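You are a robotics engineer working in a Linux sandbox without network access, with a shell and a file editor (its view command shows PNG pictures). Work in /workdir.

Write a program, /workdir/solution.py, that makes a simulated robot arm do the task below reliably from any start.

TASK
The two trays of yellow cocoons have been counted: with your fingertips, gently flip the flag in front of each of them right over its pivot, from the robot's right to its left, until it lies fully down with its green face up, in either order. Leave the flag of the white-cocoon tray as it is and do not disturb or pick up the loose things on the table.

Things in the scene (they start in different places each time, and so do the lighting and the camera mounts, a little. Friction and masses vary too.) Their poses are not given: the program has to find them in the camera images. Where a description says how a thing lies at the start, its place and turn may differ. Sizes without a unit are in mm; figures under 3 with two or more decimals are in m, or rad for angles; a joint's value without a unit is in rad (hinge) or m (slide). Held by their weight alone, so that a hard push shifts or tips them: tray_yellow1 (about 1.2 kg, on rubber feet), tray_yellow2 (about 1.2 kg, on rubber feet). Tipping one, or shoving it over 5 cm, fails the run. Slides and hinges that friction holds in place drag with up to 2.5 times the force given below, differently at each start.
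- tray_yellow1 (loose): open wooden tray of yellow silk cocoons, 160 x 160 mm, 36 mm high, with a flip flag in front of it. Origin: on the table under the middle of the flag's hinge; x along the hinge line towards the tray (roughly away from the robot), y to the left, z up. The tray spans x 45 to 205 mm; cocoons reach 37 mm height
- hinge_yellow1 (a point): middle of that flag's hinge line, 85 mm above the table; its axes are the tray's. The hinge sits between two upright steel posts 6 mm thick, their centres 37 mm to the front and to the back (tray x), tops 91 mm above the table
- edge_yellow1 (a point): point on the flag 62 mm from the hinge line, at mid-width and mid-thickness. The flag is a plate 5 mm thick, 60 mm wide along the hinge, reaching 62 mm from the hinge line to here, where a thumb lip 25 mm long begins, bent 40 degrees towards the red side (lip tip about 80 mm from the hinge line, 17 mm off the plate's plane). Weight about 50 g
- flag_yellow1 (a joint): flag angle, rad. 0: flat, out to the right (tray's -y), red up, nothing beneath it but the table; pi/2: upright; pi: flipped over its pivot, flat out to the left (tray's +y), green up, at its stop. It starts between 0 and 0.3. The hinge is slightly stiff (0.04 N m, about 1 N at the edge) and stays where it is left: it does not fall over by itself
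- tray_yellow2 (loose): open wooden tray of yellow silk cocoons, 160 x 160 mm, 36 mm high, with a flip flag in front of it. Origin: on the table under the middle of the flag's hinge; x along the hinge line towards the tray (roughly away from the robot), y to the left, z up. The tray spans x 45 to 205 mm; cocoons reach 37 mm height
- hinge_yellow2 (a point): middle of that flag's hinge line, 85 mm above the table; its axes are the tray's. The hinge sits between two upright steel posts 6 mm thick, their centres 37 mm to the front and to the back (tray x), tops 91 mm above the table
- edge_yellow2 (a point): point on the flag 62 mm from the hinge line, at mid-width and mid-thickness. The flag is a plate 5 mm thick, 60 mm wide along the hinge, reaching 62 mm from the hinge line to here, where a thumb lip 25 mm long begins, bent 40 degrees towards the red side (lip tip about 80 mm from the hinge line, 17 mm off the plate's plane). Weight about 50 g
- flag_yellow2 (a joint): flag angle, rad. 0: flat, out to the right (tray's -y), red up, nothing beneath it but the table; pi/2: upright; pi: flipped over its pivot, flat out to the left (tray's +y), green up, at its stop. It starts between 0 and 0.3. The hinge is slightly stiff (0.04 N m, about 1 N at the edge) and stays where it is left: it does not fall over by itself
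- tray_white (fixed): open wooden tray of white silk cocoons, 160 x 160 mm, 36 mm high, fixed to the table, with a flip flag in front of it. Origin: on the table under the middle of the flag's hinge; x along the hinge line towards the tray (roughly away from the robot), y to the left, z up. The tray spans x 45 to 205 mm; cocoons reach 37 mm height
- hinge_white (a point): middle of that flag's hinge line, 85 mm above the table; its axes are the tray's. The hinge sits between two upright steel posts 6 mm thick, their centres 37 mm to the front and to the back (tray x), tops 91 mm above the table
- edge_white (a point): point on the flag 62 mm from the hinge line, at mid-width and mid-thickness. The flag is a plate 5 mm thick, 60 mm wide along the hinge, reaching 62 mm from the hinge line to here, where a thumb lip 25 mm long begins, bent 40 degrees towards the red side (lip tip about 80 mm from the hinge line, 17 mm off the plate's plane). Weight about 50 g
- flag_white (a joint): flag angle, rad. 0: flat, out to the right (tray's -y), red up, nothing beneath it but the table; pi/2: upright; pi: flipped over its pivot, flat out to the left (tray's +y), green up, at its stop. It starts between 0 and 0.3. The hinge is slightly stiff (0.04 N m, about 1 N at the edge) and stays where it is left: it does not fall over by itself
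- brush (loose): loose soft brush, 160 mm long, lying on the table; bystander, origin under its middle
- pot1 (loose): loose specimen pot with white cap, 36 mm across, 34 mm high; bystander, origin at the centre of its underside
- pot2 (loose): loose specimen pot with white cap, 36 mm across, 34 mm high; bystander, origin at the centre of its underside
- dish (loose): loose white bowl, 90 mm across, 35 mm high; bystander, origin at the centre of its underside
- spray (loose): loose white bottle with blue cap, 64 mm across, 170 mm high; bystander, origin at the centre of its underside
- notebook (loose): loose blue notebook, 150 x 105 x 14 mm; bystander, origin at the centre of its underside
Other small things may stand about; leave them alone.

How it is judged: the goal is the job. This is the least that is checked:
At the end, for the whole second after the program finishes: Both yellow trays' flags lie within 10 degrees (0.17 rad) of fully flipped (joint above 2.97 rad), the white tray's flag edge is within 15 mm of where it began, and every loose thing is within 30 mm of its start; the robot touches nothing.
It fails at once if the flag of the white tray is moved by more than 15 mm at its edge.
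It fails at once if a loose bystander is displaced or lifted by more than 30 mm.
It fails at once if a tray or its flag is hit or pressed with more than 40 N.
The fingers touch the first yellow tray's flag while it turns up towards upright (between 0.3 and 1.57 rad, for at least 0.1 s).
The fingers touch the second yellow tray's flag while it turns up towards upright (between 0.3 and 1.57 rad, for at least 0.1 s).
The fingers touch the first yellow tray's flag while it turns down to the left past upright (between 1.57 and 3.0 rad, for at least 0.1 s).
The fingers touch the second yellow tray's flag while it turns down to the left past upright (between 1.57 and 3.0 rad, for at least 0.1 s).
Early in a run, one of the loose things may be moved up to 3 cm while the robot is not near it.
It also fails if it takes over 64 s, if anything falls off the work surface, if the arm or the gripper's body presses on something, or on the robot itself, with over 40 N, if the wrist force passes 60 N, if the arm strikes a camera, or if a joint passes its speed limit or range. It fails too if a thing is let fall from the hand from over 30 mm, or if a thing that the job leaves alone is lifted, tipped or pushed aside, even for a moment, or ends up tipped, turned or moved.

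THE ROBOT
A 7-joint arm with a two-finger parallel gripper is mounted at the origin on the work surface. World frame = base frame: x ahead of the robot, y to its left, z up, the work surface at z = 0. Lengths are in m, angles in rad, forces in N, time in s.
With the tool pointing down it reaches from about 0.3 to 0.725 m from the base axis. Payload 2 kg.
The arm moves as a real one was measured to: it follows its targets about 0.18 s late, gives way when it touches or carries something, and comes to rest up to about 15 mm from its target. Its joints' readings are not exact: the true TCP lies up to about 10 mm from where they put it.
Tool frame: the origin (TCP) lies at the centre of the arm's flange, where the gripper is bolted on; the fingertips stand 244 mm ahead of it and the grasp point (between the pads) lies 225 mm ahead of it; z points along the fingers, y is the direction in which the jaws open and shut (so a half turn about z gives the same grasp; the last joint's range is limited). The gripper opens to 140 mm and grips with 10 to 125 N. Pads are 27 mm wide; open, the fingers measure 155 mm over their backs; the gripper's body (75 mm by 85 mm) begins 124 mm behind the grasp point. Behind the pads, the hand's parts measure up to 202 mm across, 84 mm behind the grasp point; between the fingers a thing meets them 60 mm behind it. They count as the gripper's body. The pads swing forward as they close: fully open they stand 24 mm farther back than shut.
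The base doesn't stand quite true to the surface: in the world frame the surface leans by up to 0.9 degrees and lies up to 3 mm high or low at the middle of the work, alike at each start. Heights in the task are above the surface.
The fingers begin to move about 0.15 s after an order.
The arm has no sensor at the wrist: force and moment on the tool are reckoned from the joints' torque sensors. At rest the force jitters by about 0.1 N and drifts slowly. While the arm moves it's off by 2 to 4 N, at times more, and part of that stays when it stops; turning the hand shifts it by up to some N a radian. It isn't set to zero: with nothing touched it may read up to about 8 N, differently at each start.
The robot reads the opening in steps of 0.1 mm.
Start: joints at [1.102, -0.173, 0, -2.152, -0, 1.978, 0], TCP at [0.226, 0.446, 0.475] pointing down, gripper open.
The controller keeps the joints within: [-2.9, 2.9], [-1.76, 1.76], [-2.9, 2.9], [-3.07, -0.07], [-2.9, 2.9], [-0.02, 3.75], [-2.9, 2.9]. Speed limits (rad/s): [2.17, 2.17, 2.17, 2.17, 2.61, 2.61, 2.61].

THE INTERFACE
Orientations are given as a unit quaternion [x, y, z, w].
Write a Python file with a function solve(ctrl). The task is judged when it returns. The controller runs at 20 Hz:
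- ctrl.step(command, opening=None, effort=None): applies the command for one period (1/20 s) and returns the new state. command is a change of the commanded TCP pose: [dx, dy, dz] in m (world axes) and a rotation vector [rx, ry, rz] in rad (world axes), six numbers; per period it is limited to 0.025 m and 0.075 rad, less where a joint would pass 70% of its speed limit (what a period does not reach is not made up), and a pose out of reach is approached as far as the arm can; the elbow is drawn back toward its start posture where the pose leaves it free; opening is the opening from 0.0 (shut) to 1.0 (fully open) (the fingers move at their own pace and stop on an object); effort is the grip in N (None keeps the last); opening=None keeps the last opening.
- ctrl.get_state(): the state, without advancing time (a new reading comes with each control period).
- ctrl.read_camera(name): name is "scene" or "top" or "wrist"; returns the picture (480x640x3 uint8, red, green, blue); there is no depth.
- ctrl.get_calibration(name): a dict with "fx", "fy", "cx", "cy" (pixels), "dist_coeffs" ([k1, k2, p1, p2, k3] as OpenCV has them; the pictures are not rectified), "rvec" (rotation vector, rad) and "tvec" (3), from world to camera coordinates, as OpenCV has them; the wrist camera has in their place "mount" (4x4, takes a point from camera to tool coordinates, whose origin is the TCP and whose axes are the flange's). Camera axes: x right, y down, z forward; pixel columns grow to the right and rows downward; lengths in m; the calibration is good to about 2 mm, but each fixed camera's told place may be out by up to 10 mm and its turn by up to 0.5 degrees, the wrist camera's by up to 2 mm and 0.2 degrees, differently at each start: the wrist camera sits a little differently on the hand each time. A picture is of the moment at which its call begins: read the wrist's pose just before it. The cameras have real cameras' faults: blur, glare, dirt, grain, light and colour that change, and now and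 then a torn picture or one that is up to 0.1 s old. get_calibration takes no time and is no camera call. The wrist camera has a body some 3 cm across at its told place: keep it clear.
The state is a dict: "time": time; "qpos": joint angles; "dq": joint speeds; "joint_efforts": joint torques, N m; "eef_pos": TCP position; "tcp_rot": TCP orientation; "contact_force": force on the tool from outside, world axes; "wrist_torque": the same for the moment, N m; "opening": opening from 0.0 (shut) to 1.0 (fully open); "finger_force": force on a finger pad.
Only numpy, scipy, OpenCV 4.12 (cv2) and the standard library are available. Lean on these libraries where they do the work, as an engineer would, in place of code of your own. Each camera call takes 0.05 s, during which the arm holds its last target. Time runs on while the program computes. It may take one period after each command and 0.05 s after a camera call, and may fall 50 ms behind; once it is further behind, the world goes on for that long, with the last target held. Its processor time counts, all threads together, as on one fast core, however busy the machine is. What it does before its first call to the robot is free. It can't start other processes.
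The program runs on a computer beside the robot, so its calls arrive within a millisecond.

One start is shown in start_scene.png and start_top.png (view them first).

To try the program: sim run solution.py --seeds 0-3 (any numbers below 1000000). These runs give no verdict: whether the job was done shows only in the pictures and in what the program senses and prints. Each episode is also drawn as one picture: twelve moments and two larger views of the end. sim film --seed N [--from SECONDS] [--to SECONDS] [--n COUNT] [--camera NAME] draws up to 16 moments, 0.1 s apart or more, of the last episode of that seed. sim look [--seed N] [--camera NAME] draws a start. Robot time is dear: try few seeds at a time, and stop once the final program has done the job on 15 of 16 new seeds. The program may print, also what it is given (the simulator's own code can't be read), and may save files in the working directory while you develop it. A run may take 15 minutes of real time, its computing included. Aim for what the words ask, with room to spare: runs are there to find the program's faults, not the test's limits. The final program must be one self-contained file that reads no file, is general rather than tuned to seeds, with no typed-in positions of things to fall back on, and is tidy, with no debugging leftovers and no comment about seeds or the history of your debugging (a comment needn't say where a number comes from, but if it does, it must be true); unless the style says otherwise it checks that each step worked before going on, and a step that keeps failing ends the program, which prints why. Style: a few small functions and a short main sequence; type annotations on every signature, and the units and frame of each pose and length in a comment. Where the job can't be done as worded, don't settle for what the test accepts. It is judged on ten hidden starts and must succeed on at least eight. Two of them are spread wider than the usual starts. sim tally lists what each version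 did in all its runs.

View /workdir/start_scene.png

View /workdir/start_top.png

```bash
cd /workdir; ls -la; sim --help; sim run --help; sim look --help; sim film --help; nproc; python3 -V
```

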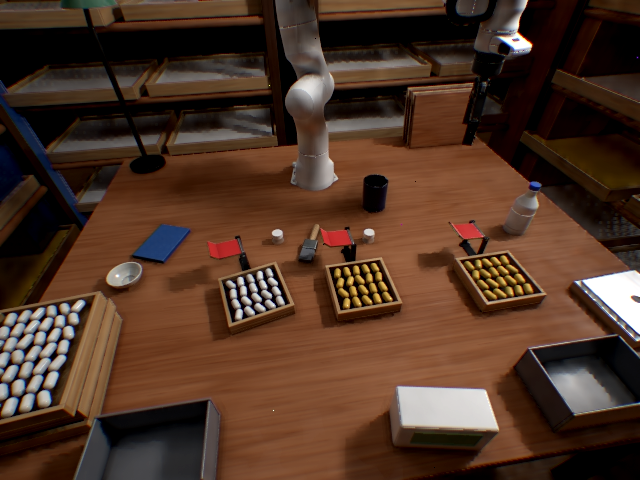

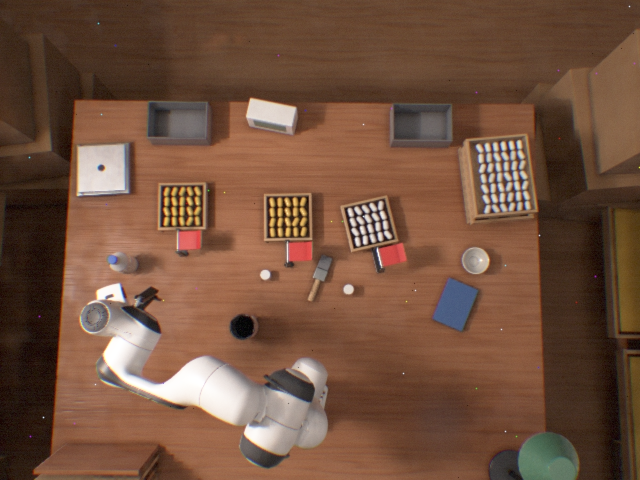

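```text
total 812
drwxr-xr-x  3 agent agent   4096 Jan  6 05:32 .
drwxr-xr-x 23 root  root    4096 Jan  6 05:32 ..
drwxr-xr-x  2 agent agent   4096 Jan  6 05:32 pics
-rw-r--r--  1 agent agent 356127 Jan  1  1970 start_scene.png
-rw-r--r--  1 agent agent 459717 Jan  1  1970 start_top.png
usage: sim [-h] {run,look,film,tally} ...

positional arguments:
  {run,look,film,tally}

options:
  -h, --help            show this help message and exit
usage: sim run [-h] [--seeds SEEDS] [--film] program

positional arguments:
  program

options:
  -h, --help     show this help message and exit
  --seeds SEEDS
  --film
usage: sim look [-h] [--seed SEED] [--camera CAMERA]

options:
  -h, --help       show this help message and exit
  --seed SEED
  --camera CAMERA
usage: sim film [-h] [--seed SEED] [--from START] [--to STOP] [--n N]
                [--camera CAMERA]

options:
  -h, --help       show this help message and exit
  --seed SEED
  --from START
  --to STOP
  --n N
  --camera CAMERA
4
Python 3.13.15
```

```bash
cd /workdir; for s in 0 1 2 3 4 5; do sim look --seed $s --camera top; done; sim look --seed 0 --camera wrist; sim look --seed 0; ls -la pics; sim tally; python3 -c "import cv2,scipy,numpy;print(cv2.__version__,scipy.__version__,numpy.__version__)"; pip list 2>/dev/null
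```

```text
picture: /workdir/pics/look_1.png
picture: /workdir/pics/look_2.png
picture: /workdir/pics/look_3.png
picture: /workdir/pics/look_4.png
picture: /workdir/pics/look_5.png
picture: /workdir/pics/look_6.png
picture: /workdir/pics/look_7.png
picture: /workdir/pics/look_8.png
total 3836
drwxr-xr-x 2 agent agent   4096 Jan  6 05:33 .
drwxr-xr-x 3 agent agent   4096 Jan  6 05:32 ..
-rw-r--r-- 1 agent agent 419847 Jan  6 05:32 look_1.png
-rw-r--r-- 1 agent agent 433743 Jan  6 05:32 look_2.png
-rw-r--r-- 1 agent agent 568788 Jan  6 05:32 look_3.png
-rw-r--r-- 1 agent agent 471301 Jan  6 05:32 look_4.png
-rw-r--r-- 1 agent agent 419523 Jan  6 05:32 look_5.png
-rw-r--r-- 1 agent agent 417051 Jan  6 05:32 look_6.png
-rw-r--r-- 1 agent agent 472629 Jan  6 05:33 look_7.png
-rw-r--r-- 1 agent agent 700503 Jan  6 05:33 look_8.png
no runs yet
4.12.0 1.16.1 2.3.5
```

```bash
cd /workdir; python3 -c "
import cv2,numpy as np
I=[cv2.imread(f'pics/look_{i}.png') for i in range(1,9)]
print([i.shape for i in I])
cv2.imwrite('m.png',np.vstack([np.hstack(I[0:3]),np.hstack(I[3:6])]))"
```

View /workdir/m.png

View /workdir/pics/look_7.png

View /workdir/pics/look_8.png

```text
[(480, 640, 3), (480, 640, 3), (480, 640, 3), (480, 640, 3), (480, 640, 3), (480, 640, 3), (480, 640, 3), (480, 640, 3)]
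```

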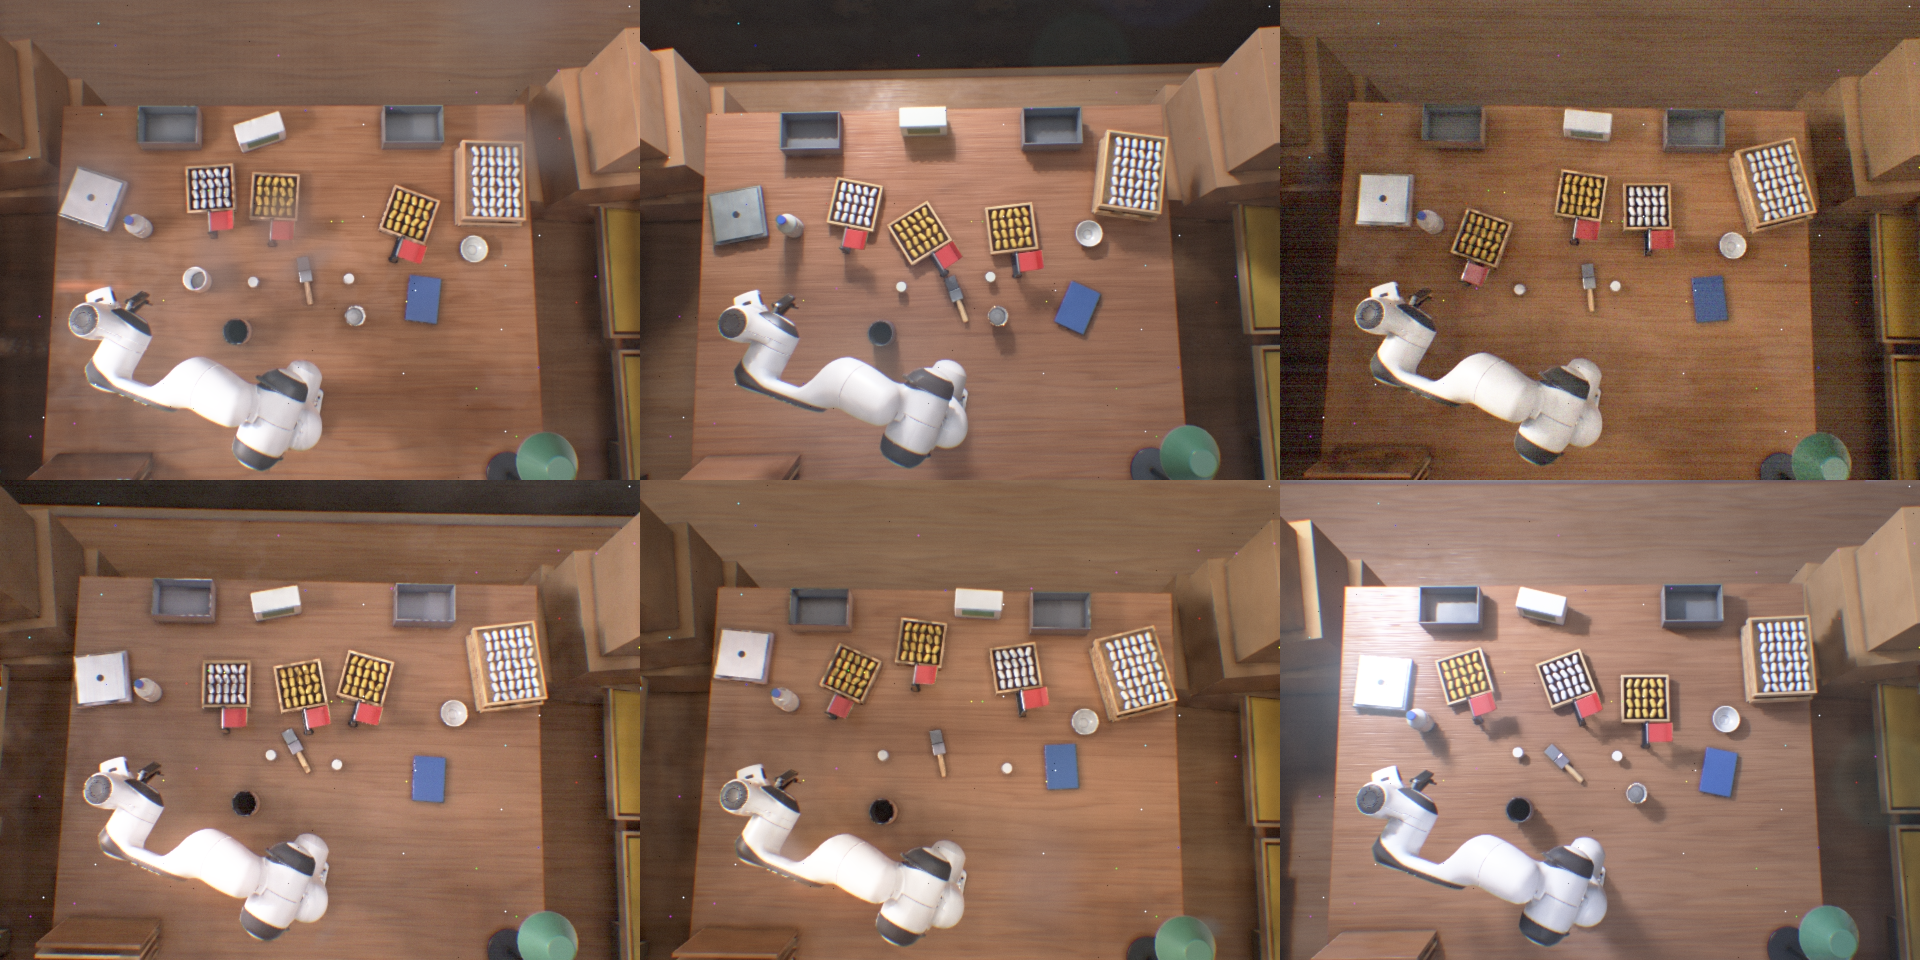

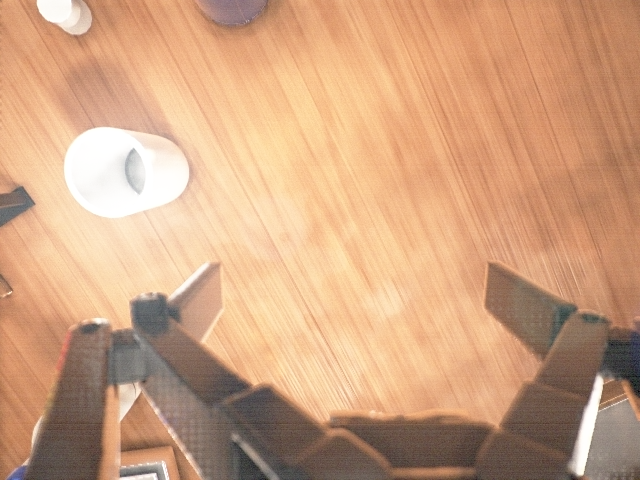

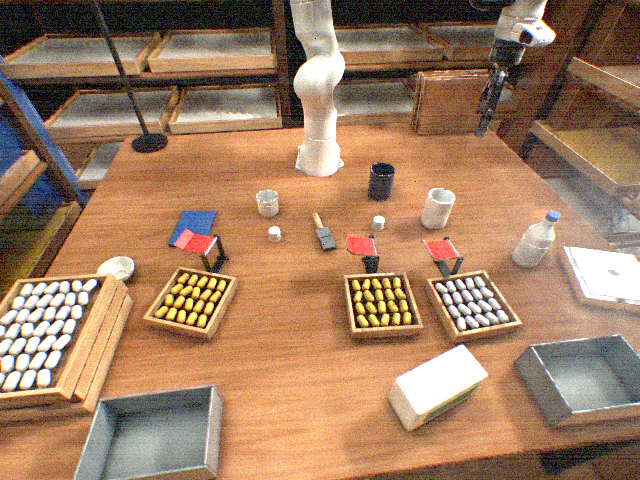

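```bash
cd /workdir; mkdir -p data; cat > probe.py <<'E'
import pickle,time,os,numpy as np
def solve(ctrl):
    d={'state':ctrl.get_state()}
    for n in ('top','scene','wrist'):
        d[n+'_cal']=ctrl.get_calibration(n)
        d[n]=[ctrl.read_camera(n) for _ in range(3 if n=='top' else 1)]
    f='data/start_%d.pkl'%time.time_ns()
    pickle.dump(d,open(f,'wb')); print(f)
    np.set_printoptions(precision=4,suppress=True)
    print(d['state'])
    for n in ('top','scene','wrist'): print(n,d[n+'_cal'])
E
time sim run probe.py --seeds 0-1; ls data; sim tally
```

```text
seed 0: ran (1.55 s)
  peaks (forces smoothed over 0.04 s; joint_speed as a share of its limit): {'wrist_N': 0.06, 'joint_speed': 0.0}
  printed:
    data/start_1799213639911935264.pkl
    {'time': 0.0, 'qpos': array([ 1.102 , -0.1741,  0.    , -2.1506, -0.    ,  1.9781,  0.    ]), 'dq': array([-0.0018, -0.0012, -0.0014, -0.0004,  0.0011,  0.003 ,  0.0003]), 'joint_efforts': array([  0.4637, -27.403 ,   0.2306,  24.4426,   0.9529,   2.0193,
            -0.026 ]), 'eef_pos': array([0.2259, 0.4461, 0.4759]), 'tcp_rot': array([ 0.852 ,  0.5235,  0.0006, -0.0004]), 'contact_force': array([ 2.1567,  2.4099, -3.9258]), 'wrist_torque': array([ 0.2781, -0.5229, -0.1691]), 'finger_force': 0.0, 'opening': 1.0}
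    top {'fx': 606.3, 'fy': 606.3, 'cx': 316.5, 'cy': 245.0, 'dist_coeffs': array([0.0227, 0.    , 0.    , 0.    , 0.    ]), 'rvec': array([ 2.1337, -2.1567,  0.1443]), 'tvec': array([-0.0686,  0.4888,  1.9789])}
    scene {'fx': 328.79999999999995, 'fy': 328.79999999999995, 'cx': 319.5, 'cy': 239.5, 'dist_coeffs': array([-0.0076,  0.0103,  0.    ,  0.    ,  0.    ]), 'rvec': array([ 1.842 ,  1.6251, -0.6627]), 'tvec': array([-0.0027, -0.2681,  1.2687])}
    wrist {'fx': 393.61, 'fy': 392.56, 'cx': 320.67, 'cy': 235.34, 'dist_coeffs': array([-0.0514,  0.0533, -0.0005,  0.0001, -0.0171]), 'mount': array([[-0.0001,  0.9792,  0.203 , -0.0669],
           [-1.    , -0.0003,  0.0007,  0.0166],
           [ 0.0007, -0.203 ,  0.9792,  0.0197],
           [ 0.    ,  0.    ,  0.    ,  1.    ]])}
seed 1: ran (1.55 s)
  peaks (forces smoothed over 0.04 s; joint_speed as a share of its limit): {'wrist_N': 0.06, 'joint_speed': 0.0}
  printed:
    data/start_1799213639531379202.pkl
    {'time': 0.0, 'qpos': array([ 1.102 , -0.174 ,  0.    , -2.1507,  0.    ,  1.9781, -0.    ]), 'dq': array([-0.0015, -0.0006,  0.0021,  0.0012,  0.0013,  0.0016,  0.0008]), 'joint_efforts': array([  0.8171, -25.7058,   0.6533,  24.8991,   0.6941,   3.1   ,
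            -0.0518]), 'eef_pos': array([0.2259, 0.4461, 0.4759]), 'tcp_rot': array([ 0.852 ,  0.5235,  0.0006, -0.0004]), 'contact_force': array([-0.1206, -3.5347, -1.0457]), 'wrist_torque': array([-0.1563,  0.0568, -0.1904]), 'finger_force': 0.0, 'opening': 1.0}
    top {'fx': 606.3, 'fy': 606.3, 'cx': 316.5, 'cy': 245.0, 'dist_coeffs': array([0.0227, 0.    , 0.    , 0.    , 0.    ]), 'rvec': array([ 2.1165, -2.1614,  0.1415]), 'tvec': array([-0.0383,  0.4797,  1.9977])}
    scene {'fx': 328.79999999999995, 'fy': 328.79999999999995, 'cx': 319.5, 'cy': 239.5, 'dist_coeffs': array([-0.0076,  0.0103,  0.    ,  0.    ,  0.    ]), 'rvec': array([ 1.8495,  1.5615, -0.6619]), 'tvec': array([-0.0328, -0.2658,  1.2523])}
    wrist {'fx': 393.61, 'fy': 392.56, 'cx': 320.67, 'cy': 235.34, 'dist_coeffs': array([-0.0514,  0.0533, -0.0005,  0.0001, -0.0171]), 'mount': array([[-0.0001,  0.9792,  0.203 , -0.0669],
           [-1.    , -0.0003,  0.0007,  0.0166],
           [ 0.0007, -0.203 ,  0.9792,  0.0197],
           [ 0.    ,  0.    ,  0.    ,  1.    ]])}
2 run
start_1799213639531379202.pkl
start_1799213639911935264.pkl
version 1, probe.py: 2 runs, on seeds 0-1; peak wrist force 0 N, highest fall 0 mm, largest shift of a thing to be left alone 0 mm
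The program as it stands hasn't run.

real	0m4.743s
user	0m0.028s
sys	0m0.005s
```

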